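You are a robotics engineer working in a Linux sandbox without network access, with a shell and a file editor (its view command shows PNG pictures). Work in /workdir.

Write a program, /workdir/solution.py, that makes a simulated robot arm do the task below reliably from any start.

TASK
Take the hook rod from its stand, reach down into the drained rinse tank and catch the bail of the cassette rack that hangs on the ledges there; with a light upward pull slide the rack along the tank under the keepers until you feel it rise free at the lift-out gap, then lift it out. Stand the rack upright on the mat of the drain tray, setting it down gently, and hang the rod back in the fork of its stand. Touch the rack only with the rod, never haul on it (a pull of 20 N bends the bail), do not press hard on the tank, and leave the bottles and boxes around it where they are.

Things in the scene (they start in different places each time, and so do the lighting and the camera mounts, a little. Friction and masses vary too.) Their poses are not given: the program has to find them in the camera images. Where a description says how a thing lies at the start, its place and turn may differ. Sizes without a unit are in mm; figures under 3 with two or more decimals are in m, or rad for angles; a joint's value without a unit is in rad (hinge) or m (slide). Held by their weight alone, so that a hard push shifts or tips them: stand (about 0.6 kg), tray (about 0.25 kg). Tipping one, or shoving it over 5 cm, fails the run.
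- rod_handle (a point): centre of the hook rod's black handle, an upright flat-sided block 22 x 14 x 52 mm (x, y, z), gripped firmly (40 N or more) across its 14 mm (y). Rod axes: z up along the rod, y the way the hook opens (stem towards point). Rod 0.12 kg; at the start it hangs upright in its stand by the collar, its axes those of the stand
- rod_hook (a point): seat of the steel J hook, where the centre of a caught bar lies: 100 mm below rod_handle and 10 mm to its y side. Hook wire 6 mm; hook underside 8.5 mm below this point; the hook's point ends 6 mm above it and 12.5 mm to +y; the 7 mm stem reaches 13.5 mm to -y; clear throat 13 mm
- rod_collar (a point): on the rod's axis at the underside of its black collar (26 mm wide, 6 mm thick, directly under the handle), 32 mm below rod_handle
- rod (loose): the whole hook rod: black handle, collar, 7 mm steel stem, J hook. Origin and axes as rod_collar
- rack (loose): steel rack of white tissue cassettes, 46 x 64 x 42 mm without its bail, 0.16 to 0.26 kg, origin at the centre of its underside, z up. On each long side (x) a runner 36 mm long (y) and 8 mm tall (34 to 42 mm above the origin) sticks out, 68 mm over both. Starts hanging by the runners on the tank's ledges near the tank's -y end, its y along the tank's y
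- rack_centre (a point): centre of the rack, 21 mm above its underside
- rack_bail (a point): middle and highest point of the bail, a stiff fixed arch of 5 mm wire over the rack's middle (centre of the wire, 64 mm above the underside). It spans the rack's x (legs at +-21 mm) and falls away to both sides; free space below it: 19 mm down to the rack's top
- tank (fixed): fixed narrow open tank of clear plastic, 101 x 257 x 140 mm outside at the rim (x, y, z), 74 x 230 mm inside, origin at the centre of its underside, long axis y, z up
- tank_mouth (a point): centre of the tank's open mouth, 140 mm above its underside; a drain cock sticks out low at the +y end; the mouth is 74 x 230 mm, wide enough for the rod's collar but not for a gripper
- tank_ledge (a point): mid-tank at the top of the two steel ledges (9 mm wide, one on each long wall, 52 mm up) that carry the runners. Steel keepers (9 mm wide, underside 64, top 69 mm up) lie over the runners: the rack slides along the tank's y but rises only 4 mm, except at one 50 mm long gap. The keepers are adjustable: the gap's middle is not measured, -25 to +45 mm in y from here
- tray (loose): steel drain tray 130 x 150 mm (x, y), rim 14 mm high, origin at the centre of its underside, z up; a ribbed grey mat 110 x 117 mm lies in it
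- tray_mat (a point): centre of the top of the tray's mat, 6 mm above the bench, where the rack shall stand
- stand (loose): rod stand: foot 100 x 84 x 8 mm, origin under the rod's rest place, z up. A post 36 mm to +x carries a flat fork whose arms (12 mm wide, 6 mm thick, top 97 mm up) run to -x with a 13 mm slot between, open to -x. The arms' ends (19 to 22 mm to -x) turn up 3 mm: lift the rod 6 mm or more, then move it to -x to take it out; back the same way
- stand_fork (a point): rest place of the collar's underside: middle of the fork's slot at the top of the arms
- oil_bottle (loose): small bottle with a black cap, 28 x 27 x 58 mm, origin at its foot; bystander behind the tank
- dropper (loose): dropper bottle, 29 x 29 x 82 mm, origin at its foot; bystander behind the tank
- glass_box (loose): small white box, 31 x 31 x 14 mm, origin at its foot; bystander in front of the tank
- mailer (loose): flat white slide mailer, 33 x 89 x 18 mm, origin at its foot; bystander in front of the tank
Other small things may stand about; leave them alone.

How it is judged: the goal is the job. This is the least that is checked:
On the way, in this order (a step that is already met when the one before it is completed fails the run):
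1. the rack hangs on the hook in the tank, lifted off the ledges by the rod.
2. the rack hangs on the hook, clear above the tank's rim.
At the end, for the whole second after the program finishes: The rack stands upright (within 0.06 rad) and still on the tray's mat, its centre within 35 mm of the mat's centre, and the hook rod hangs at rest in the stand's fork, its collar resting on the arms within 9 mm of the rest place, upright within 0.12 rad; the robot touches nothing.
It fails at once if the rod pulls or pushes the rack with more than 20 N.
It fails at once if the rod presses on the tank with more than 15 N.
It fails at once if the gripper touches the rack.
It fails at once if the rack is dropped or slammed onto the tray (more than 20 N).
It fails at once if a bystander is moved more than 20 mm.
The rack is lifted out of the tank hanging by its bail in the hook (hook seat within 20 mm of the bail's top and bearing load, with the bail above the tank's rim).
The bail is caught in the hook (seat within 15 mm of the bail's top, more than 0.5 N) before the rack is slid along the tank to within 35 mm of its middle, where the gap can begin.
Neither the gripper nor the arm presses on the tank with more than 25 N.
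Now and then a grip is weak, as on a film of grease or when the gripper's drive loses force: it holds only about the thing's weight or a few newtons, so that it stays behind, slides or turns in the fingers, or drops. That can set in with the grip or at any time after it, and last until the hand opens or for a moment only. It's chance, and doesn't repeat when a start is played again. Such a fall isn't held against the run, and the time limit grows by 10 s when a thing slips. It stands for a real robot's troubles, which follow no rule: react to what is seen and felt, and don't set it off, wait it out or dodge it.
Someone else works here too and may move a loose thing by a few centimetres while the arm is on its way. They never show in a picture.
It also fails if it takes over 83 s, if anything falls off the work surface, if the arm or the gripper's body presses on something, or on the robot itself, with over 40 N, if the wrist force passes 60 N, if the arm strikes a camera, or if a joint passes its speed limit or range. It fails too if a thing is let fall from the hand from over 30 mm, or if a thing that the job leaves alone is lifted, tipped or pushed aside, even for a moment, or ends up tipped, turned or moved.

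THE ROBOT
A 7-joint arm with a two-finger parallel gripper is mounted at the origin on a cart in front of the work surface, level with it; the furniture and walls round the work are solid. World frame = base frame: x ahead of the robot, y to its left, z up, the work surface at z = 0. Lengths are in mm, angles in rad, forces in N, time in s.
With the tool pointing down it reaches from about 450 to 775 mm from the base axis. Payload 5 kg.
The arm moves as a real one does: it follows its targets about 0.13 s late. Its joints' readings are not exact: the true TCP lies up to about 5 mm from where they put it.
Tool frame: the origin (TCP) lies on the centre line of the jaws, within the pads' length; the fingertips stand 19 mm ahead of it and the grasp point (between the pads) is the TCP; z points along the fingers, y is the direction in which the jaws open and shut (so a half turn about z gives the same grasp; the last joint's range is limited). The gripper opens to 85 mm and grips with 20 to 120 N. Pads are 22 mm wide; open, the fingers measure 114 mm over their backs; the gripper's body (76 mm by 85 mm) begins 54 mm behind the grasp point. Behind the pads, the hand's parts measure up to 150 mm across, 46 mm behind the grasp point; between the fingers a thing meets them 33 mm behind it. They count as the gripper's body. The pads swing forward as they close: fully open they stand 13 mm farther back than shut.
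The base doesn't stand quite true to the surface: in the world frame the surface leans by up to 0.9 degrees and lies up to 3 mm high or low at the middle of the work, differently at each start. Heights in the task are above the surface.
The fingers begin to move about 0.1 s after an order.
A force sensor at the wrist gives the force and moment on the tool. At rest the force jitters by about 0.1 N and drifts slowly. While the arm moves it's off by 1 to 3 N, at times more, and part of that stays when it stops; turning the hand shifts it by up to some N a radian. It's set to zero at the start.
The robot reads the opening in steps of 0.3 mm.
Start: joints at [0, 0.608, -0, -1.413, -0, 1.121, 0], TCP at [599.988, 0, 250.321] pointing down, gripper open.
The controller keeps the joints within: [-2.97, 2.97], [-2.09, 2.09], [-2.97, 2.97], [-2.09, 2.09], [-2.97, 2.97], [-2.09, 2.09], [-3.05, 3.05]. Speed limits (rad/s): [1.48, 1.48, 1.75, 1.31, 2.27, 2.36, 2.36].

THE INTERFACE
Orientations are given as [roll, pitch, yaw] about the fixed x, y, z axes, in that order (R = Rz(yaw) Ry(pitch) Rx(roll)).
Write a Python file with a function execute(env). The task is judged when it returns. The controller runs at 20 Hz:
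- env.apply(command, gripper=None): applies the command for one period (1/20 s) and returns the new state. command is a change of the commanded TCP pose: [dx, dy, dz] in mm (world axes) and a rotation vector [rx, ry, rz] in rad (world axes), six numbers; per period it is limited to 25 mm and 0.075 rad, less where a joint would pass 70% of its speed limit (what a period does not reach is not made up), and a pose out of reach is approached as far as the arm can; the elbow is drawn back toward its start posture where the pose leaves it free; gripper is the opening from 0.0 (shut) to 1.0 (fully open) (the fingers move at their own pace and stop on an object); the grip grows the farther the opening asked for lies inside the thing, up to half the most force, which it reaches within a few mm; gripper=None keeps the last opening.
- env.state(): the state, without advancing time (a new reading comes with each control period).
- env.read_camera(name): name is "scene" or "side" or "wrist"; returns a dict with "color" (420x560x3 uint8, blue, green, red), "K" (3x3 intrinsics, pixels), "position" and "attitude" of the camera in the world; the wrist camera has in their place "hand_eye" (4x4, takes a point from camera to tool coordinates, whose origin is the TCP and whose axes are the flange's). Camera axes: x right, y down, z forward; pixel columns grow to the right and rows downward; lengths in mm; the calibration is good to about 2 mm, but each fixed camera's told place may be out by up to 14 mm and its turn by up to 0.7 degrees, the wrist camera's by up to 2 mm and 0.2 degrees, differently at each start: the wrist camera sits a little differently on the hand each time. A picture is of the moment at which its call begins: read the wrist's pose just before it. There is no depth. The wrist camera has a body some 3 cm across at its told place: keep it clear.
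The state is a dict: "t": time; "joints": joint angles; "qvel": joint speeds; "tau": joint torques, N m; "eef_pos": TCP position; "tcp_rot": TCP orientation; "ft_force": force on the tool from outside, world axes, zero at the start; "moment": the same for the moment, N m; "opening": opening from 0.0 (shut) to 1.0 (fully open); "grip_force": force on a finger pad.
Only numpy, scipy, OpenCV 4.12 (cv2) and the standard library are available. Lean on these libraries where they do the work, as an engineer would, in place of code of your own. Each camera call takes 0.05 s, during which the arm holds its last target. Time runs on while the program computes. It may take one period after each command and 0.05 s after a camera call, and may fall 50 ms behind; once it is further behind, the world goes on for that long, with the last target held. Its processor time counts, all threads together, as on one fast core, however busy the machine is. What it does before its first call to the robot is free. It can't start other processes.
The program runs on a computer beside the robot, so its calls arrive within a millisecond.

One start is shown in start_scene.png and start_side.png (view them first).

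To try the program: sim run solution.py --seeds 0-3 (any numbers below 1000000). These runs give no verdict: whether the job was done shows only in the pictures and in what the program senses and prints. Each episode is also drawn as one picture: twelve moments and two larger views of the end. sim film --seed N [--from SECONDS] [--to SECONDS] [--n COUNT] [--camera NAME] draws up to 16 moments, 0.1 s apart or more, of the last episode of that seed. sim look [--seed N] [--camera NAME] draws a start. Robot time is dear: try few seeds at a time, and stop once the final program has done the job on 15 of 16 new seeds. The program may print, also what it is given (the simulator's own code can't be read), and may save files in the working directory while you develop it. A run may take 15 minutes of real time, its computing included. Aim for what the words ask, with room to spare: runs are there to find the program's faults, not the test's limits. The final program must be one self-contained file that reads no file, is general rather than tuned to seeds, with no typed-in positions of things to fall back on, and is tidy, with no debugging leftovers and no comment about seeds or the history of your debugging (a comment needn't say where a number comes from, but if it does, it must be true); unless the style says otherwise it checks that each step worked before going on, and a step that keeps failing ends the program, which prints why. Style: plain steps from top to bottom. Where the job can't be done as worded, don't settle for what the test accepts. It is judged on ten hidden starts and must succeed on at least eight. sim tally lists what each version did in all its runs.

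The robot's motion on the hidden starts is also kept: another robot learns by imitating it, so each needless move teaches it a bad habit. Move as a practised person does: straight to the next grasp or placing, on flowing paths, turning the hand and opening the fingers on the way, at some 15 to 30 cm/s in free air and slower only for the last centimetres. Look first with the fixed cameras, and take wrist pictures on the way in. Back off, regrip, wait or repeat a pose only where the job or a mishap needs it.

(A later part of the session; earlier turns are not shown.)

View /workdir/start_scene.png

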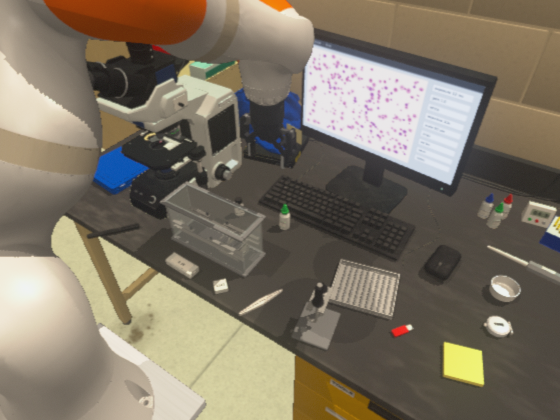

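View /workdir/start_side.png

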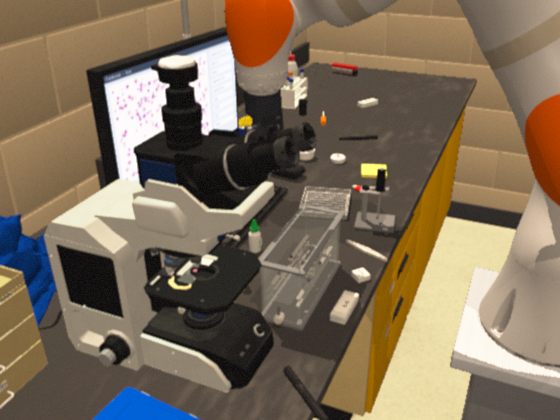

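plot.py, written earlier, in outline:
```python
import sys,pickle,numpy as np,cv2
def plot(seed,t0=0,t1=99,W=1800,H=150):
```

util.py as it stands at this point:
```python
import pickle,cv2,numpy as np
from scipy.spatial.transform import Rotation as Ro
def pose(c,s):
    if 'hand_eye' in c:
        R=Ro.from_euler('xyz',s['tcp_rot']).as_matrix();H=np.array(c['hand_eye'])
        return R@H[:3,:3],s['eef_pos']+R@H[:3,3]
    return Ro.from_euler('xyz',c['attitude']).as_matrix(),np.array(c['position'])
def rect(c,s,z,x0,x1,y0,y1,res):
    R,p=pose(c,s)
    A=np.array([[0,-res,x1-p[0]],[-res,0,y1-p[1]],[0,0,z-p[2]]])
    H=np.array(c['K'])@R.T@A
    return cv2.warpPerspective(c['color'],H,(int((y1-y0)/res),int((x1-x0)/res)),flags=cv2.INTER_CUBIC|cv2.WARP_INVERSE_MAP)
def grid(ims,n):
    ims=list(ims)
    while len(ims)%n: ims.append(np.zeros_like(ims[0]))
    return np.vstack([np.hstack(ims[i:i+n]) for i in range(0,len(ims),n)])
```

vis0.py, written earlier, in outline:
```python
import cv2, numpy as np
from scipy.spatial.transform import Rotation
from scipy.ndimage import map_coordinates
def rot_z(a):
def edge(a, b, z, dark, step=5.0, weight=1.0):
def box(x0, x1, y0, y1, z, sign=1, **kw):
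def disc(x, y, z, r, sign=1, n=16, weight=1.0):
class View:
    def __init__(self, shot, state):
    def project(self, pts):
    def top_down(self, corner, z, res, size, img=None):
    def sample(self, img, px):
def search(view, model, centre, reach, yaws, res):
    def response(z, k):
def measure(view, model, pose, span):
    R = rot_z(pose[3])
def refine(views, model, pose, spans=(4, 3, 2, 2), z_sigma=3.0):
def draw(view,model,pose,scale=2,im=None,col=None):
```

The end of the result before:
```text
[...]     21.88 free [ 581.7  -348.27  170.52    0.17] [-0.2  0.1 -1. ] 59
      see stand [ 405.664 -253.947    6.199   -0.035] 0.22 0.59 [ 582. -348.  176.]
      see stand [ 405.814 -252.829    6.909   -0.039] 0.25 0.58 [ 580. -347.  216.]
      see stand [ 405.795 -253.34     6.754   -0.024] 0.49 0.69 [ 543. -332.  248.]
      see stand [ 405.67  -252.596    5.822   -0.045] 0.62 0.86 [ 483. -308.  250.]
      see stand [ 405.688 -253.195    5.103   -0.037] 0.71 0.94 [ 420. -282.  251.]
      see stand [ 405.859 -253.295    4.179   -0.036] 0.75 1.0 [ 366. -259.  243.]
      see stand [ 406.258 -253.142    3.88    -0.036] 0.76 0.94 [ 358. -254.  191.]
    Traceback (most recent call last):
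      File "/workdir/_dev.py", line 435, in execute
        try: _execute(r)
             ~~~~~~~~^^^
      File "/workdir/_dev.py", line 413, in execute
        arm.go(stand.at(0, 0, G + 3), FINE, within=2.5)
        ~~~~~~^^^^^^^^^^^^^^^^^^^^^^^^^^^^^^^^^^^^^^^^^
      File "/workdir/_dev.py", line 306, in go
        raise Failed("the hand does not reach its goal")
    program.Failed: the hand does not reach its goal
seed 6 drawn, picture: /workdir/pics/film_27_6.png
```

```bash
cd /workdir; python3 - <<'E'
from plot import *
np.set_printoptions(precision=2,suppress=True,linewidth=200)
for s in (0,2,3,4,5,6):
    log,p=pickle.load(open(f'd/r{s}.pkl','rb'));l=log[-1]
    print(s,l['eef_pos']-l['cmd'][:3],l['tcp_rot'],l['joints'],'maxq4',min(l['joints'][3] for l in log))
log,p=pickle.load(open(f'd/r0.pkl','rb'))
for l in log:
    if 2.9<l['t']<6.5: print(round(l['t'],2),l['eef_pos'],l['ft_force'],round(l['grip_force'],1),round(l['opening']*85,1))
cv2.imwrite('t.png',np.vstack([plot(s)[[*range(0,150),*range(300,450),*range(600,750)]] for s in (3,4,5)]))
cv2.imwrite('t2.png',np.vstack([pics(0,3,9,7)[:700],pics(2,1.5,9,7)[:350],pics(3,2,9,7)[:700]]))
E
```

View /workdir/t.png

View /workdir/t2.png

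```text
0 [-0.01 -0.01 -0.71] [3.14 0.   0.22] [-0.06  0.4   0.08 -1.94 -0.04  0.8  -0.17] maxq4 -1.9474005670249224
2 [-0.01  0.    0.02] [ 3.14 -0.   -0.19] [-0.53  0.63 -0.05 -1.76  0.05  0.76 -0.42] maxq4 -1.7567457604493029
3 [-0.03 -0.01 -0.74] [-3.14  0.    0.31] [-0.02  0.58  0.03 -1.67 -0.02  0.89 -0.29] maxq4 -1.6800833142802585
4 [ 0.65 -1.4  -0.83] [ 3.14  0.   -0.2 ] [-0.05  0.42  0.01 -1.92 -0.01  0.8   0.18] maxq4 -1.9385556197632792
5 [-0.03 -0.   -0.75] [ 3.14  0.   -0.19] [-0.18  0.59  0.01 -1.64 -0.01  0.91  0.03] maxq4 -1.9616331224234094
6 [ 5.58 -2.32 -0.07] [-3.14  0.   -0.03] [-0.55  0.55 -0.   -1.87  0.    0.72 -0.53] maxq4 -1.9859950067456953
2.93 [ 449.7  -307.71  132.76] [ 0.12  0.06 -0.33] 0.0 40.8
2.98 [ 449.69 -307.72  132.7 ] [ 0.04  0.12 -0.1 ] 0.0 33.4
3.03 [ 449.68 -307.73  132.68] [ 0.12 -0.04 -0.34] 0.0 26.0
3.08 [ 449.67 -307.72  132.65] [ 0.25  0.1  -0.28] 0.0 18.6
3.13 [ 449.66 -307.74  132.66] [-0.61  0.61  5.14] 59.9 13.3
3.18 [ 449.67 -307.73  132.7 ] [-0.35  0.19  3.2 ] 59.8 13.3
3.23 [ 449.67 -307.73  132.69] [-0.4   0.19  3.44] 59.8 13.3
3.33 [ 449.67 -307.74  132.67] [0.03 0.08 2.58] 59.6 13.3
3.38 [ 449.63 -307.71  132.66] [ 0.08 -0.08 -1.46] 13.9 13.9
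3.43 [ 449.59 -307.7   132.77] [-0.06 -0.12 -0.83] 5.1 13.9
3.48 [ 449.59 -307.69  133.1 ] [-0.24  0.2  -0.53] 4.4 13.9
3.53 [ 449.59 -307.69  133.66] [-0.06  0.42 -0.89] 4.3 13.9
3.58 [ 449.59 -307.7   134.4 ] [-0.22  0.05 -0.65] 4.2 13.9
3.63 [ 449.6  -307.7   135.29] [-0.38 -0.26 -1.39] 4.2 13.9
3.68 [ 449.6  -307.7   136.23] [-0.13  0.18 -0.68] 4.2 13.9
3.73 [ 449.6 -307.7  137.2] [-0.05  0.19 -1.02] 4.2 13.9
3.83 [ 449.62 -307.71  138.9 ] [ 0.07 -0.2  -0.45] 4.2 13.9
3.88 [ 449.51 -307.7   139.52] [ 0.31 -0.3  -0.68] 4.2 13.9
3.93 [ 449.13 -307.67  140.19] [-0.05  0.2  -0.88] 4.2 13.9
3.98 [ 448.33 -307.64  140.83] [ 0.27  0.21 -0.1 ] 4.1 13.9
4.03 [ 446.94 -307.53  141.31] [ 0.29  0.53 -0.02] 4.0 13.9
4.08 [ 445.04 -307.44  141.7 ] [ 0.84 -0.22 -0.34] 3.9 13.9
4.13 [ 442.53 -307.32  142.01] [ 1.02 -1.08 -0.32] 3.9 13.9
4.18 [ 439.41 -307.16  142.29] [ 0.73 -0.42 -0.6 ] 3.8 13.9
4.23 [ 435.76 -306.99  142.6 ] [ 0.82 -0.99 -0.01] 3.7 13.9
4.28 [ 431.7  -306.79  143.02] [ 0.37 -0.15 -0.73] 3.3 13.9
4.33 [ 427.47 -306.57  143.73] [-0.41 -0.19 -0.77] 2.9 13.9
4.38 [ 423.31 -306.37  144.84] [-0.85  0.05 -0.98] 4.0 13.9
4.43 [ 419.45 -306.15  146.44] [-0.3   0.24 -0.83] 4.2 13.9
4.48 [ 415.95 -305.95  148.57] [-0.54  0.62 -0.68] 0.0 9.2
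4.53 [ 412.94 -305.78  151.23] [-0.22  0.58 -0.96] 0.0 1.5
4.58 [ 410.38 -305.64  154.43] [-0.3   0.03 -0.66] 0.0 0.0
4.63 [ 408.33 -305.53  158.13] [-0.33  0.35 -0.81] 0.0 0.0
4.68 [ 406.77 -305.47  162.35] [-0.76 -0.78 -0.5 ] 0.0 0.0
4.73 [ 405.5  -305.37  167.22] [ 0.01 -0.24 -0.69] 0.0 0.0
4.78 [ 404.52 -305.31  172.96] [-0.75 -0.23 -1.27] 0.0 0.0
4.83 [ 403.73 -305.28  179.55] [-0.13  0.05 -1.3 ] 0.0 0.0
4.88 [ 403.1  -305.26  187.  ] [ 0.14 -0.3  -0.58] 0.0 0.0
4.93 [ 402.62 -305.25  195.28] [ 0.28  0.95 -0.65] 0.0 0.0
4.98 [ 402.29 -305.2   204.34] [ 0.53 -0.68 -1.09] 0.0 0.0
5.08 [ 402.34 -304.16  223.11] [-0.32 -0.96 -1.04] 0.0 0.0
5.13 [ 402.44 -302.38  231.14] [-1.59 -1.5  -1.66] 0.0 0.0
5.18 [ 403.06 -299.19  239.66] [-0.71 -2.46  0.15] 0.0 0.0
5.23 [ 404.   -294.68  247.25] [ 0.04 -1.78  0.71] 0.0 0.0
5.28 [ 405.19 -288.78  253.55] [ 0.11 -1.66  0.54] 0.0 0.0
5.33 [ 406.63 -281.34  258.45] [-0.92 -2.81  0.5 ] 0.0 0.0
5.43 [ 410.55 -262.26  264.49] [-0.5  -1.62  0.18] 0.0 0.0
5.48 [ 412.49 -252.3   265.98] [-0.92 -2.71  0.12] 0.0 0.0
5.53 [ 414.97 -240.05  267.13] [-0.02 -0.51  0.42] 0.0 0.0
5.58 [ 417.52 -227.31  268.1 ] [-0.92 -0.06  0.49] 0.0 0.0
5.63 [ 420.05 -214.54  268.95] [-1.24  0.64  0.01] 0.0 0.0
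5.68 [ 422.61 -201.66  269.75] [-0.26 -1.22  0.54] 0.0 0.0
5.78 [ 427.73 -175.86  271.33] [-0.02 -1.39  0.52] 0.0 0.0
5.83 [ 429.91 -164.52  272.01] [-0.06 -1.9  -0.49] 0.0 0.0
5.88 [ 432.52 -151.58  272.78] [-0.15 -1.06  1.  ] 0.0 0.0
5.93 [ 435.13 -138.52  273.56] [0.85 0.65 0.79] 0.0 0.0
5.98 [ 437.71 -125.63  274.36] [0.28 0.81 0.53] 0.0 0.0
6.03 [ 440.25 -112.69  275.1 ] [-0.34 -1.56  0.06] 0.0 0.0
6.13 [445.34 -86.86 276.64] [-1.24 -0.42 -0.01] 0.0 0.0
6.18 [447.48 -75.83 277.18] [-0.82 -0.95  0.81] 0.0 0.0
6.23 [449.87 -63.88 277.52] [-1.05  0.52  0.52] 0.0 0.0
6.28 [452.06 -52.86 277.36] [-1.19  1.09  0.55] 0.0 0.0
6.33 [453.88 -43.23 276.57] [-0.67  0.76  1.07] 0.0 0.0
6.38 [455.46 -35.01 275.1 ] [-0.47  0.48  1.06] 0.0 0.0
6.48 [457.69 -22.79 270.39] [-0.73  0.95  0.33] 0.0 0.0
```

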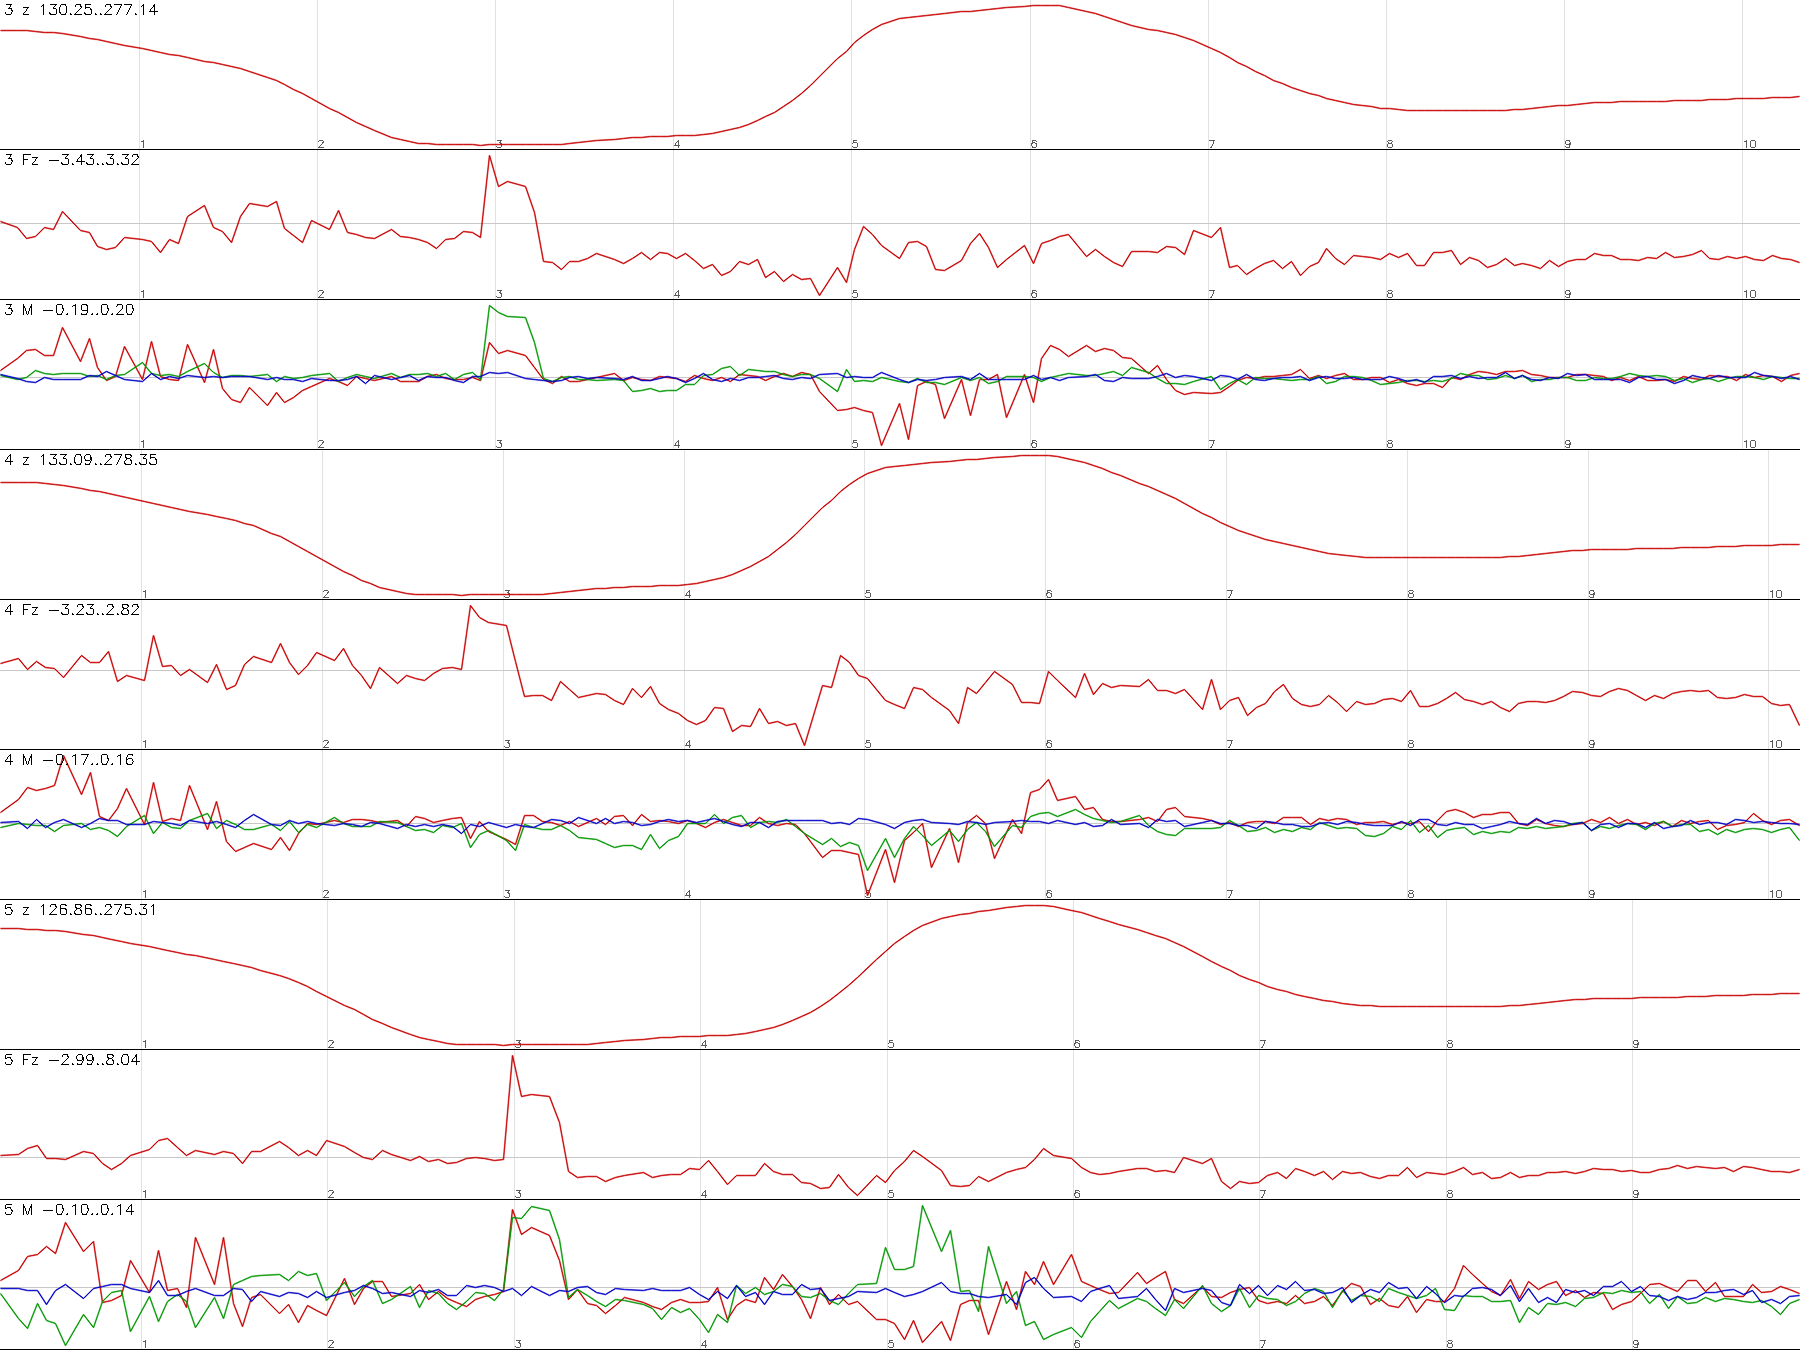

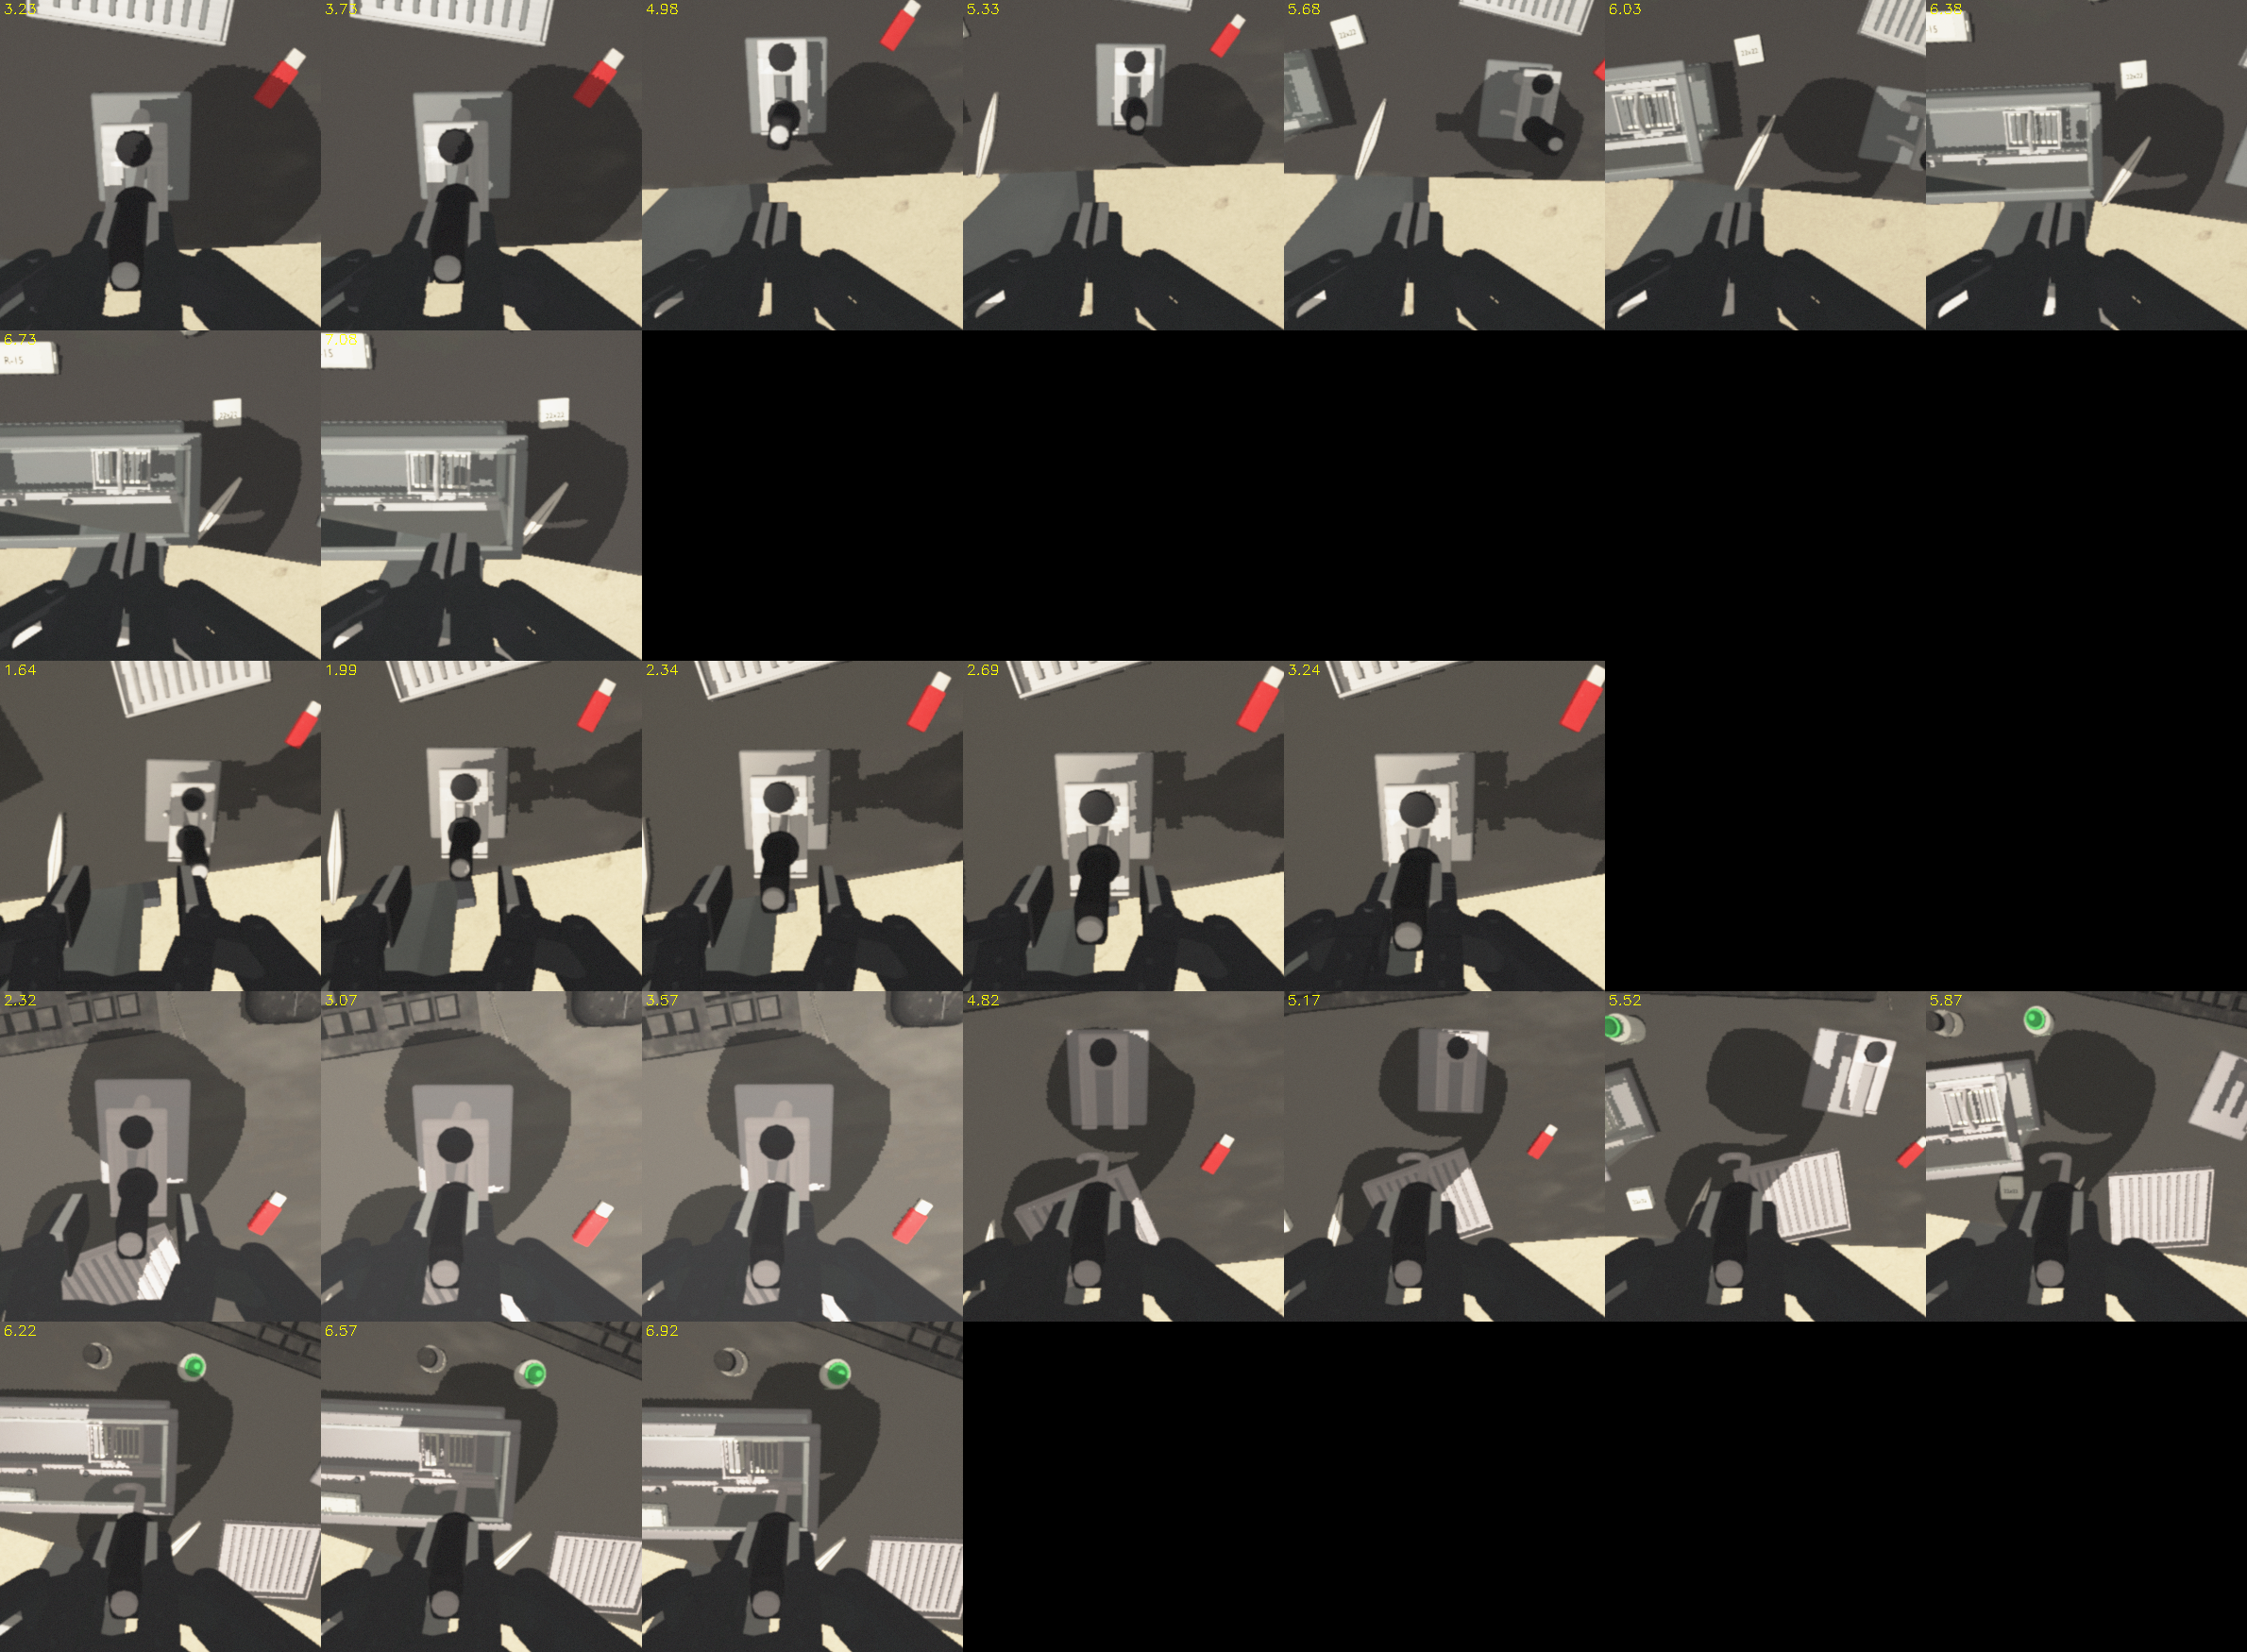

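```bash
cd /workdir; cat > t2.py <<'E'
from util import grid,pickle
import vis0,solution as S,numpy as np,cv2
np.set_printoptions(precision=2,suppress=True,linewidth=200)
# straightness of the bench edge
for s in (1,2,3,7):
    d=pickle.load(open(f'd/s{s}.pkl','rb'));g=cv2.cvtColor(d['wrist']['color'],6).astype(float)
log,p=pickle.load(open('d/p1.pkl','rb'));g=cv2.cvtColor(p[7][0]['color'],6).astype(float)
xs=np.r_[5:110:10,260:555:10];ys=[]
for x in xs:
    c=np.diff(g[248:266,x-2:x+3].mean(1)).clip(0)**2;ys.append(248.5+c@np.arange(17)/c.sum())
print(np.polyfit((xs-277)/280,ys,2))
ims=[]
T={1:(588.25,8.75,.84,.0805),3:(519.4,67.3,0,.314),4:(470.35,50.6,1.5,-.204),5:(554.9,-32.8,-1,-.197),6:(554.4,-7.9,3.7,-.351),0:(436.2,70.7,1,.216)}
for s,t in T.items():
    log,p=pickle.load(open(f'd/r{s}.pkl','rb'))
    vs=[vis0.View(*q) for q in p if 'hand_eye' in q[0] and 5.5<q[1]['t']<7.5]
    v=vs[-2]
    ims+= [vis0.obj_rect(v,np.array(t),140,60,140,.3),vis0.obj_rect(v,np.array(t),60,60,140,.3)]
cv2.imwrite('t.png',grid(ims,2))
E
python3 t2.py
```

View /workdir/t.png

```text
[ -0.31  -1.13 256.5 ]
```

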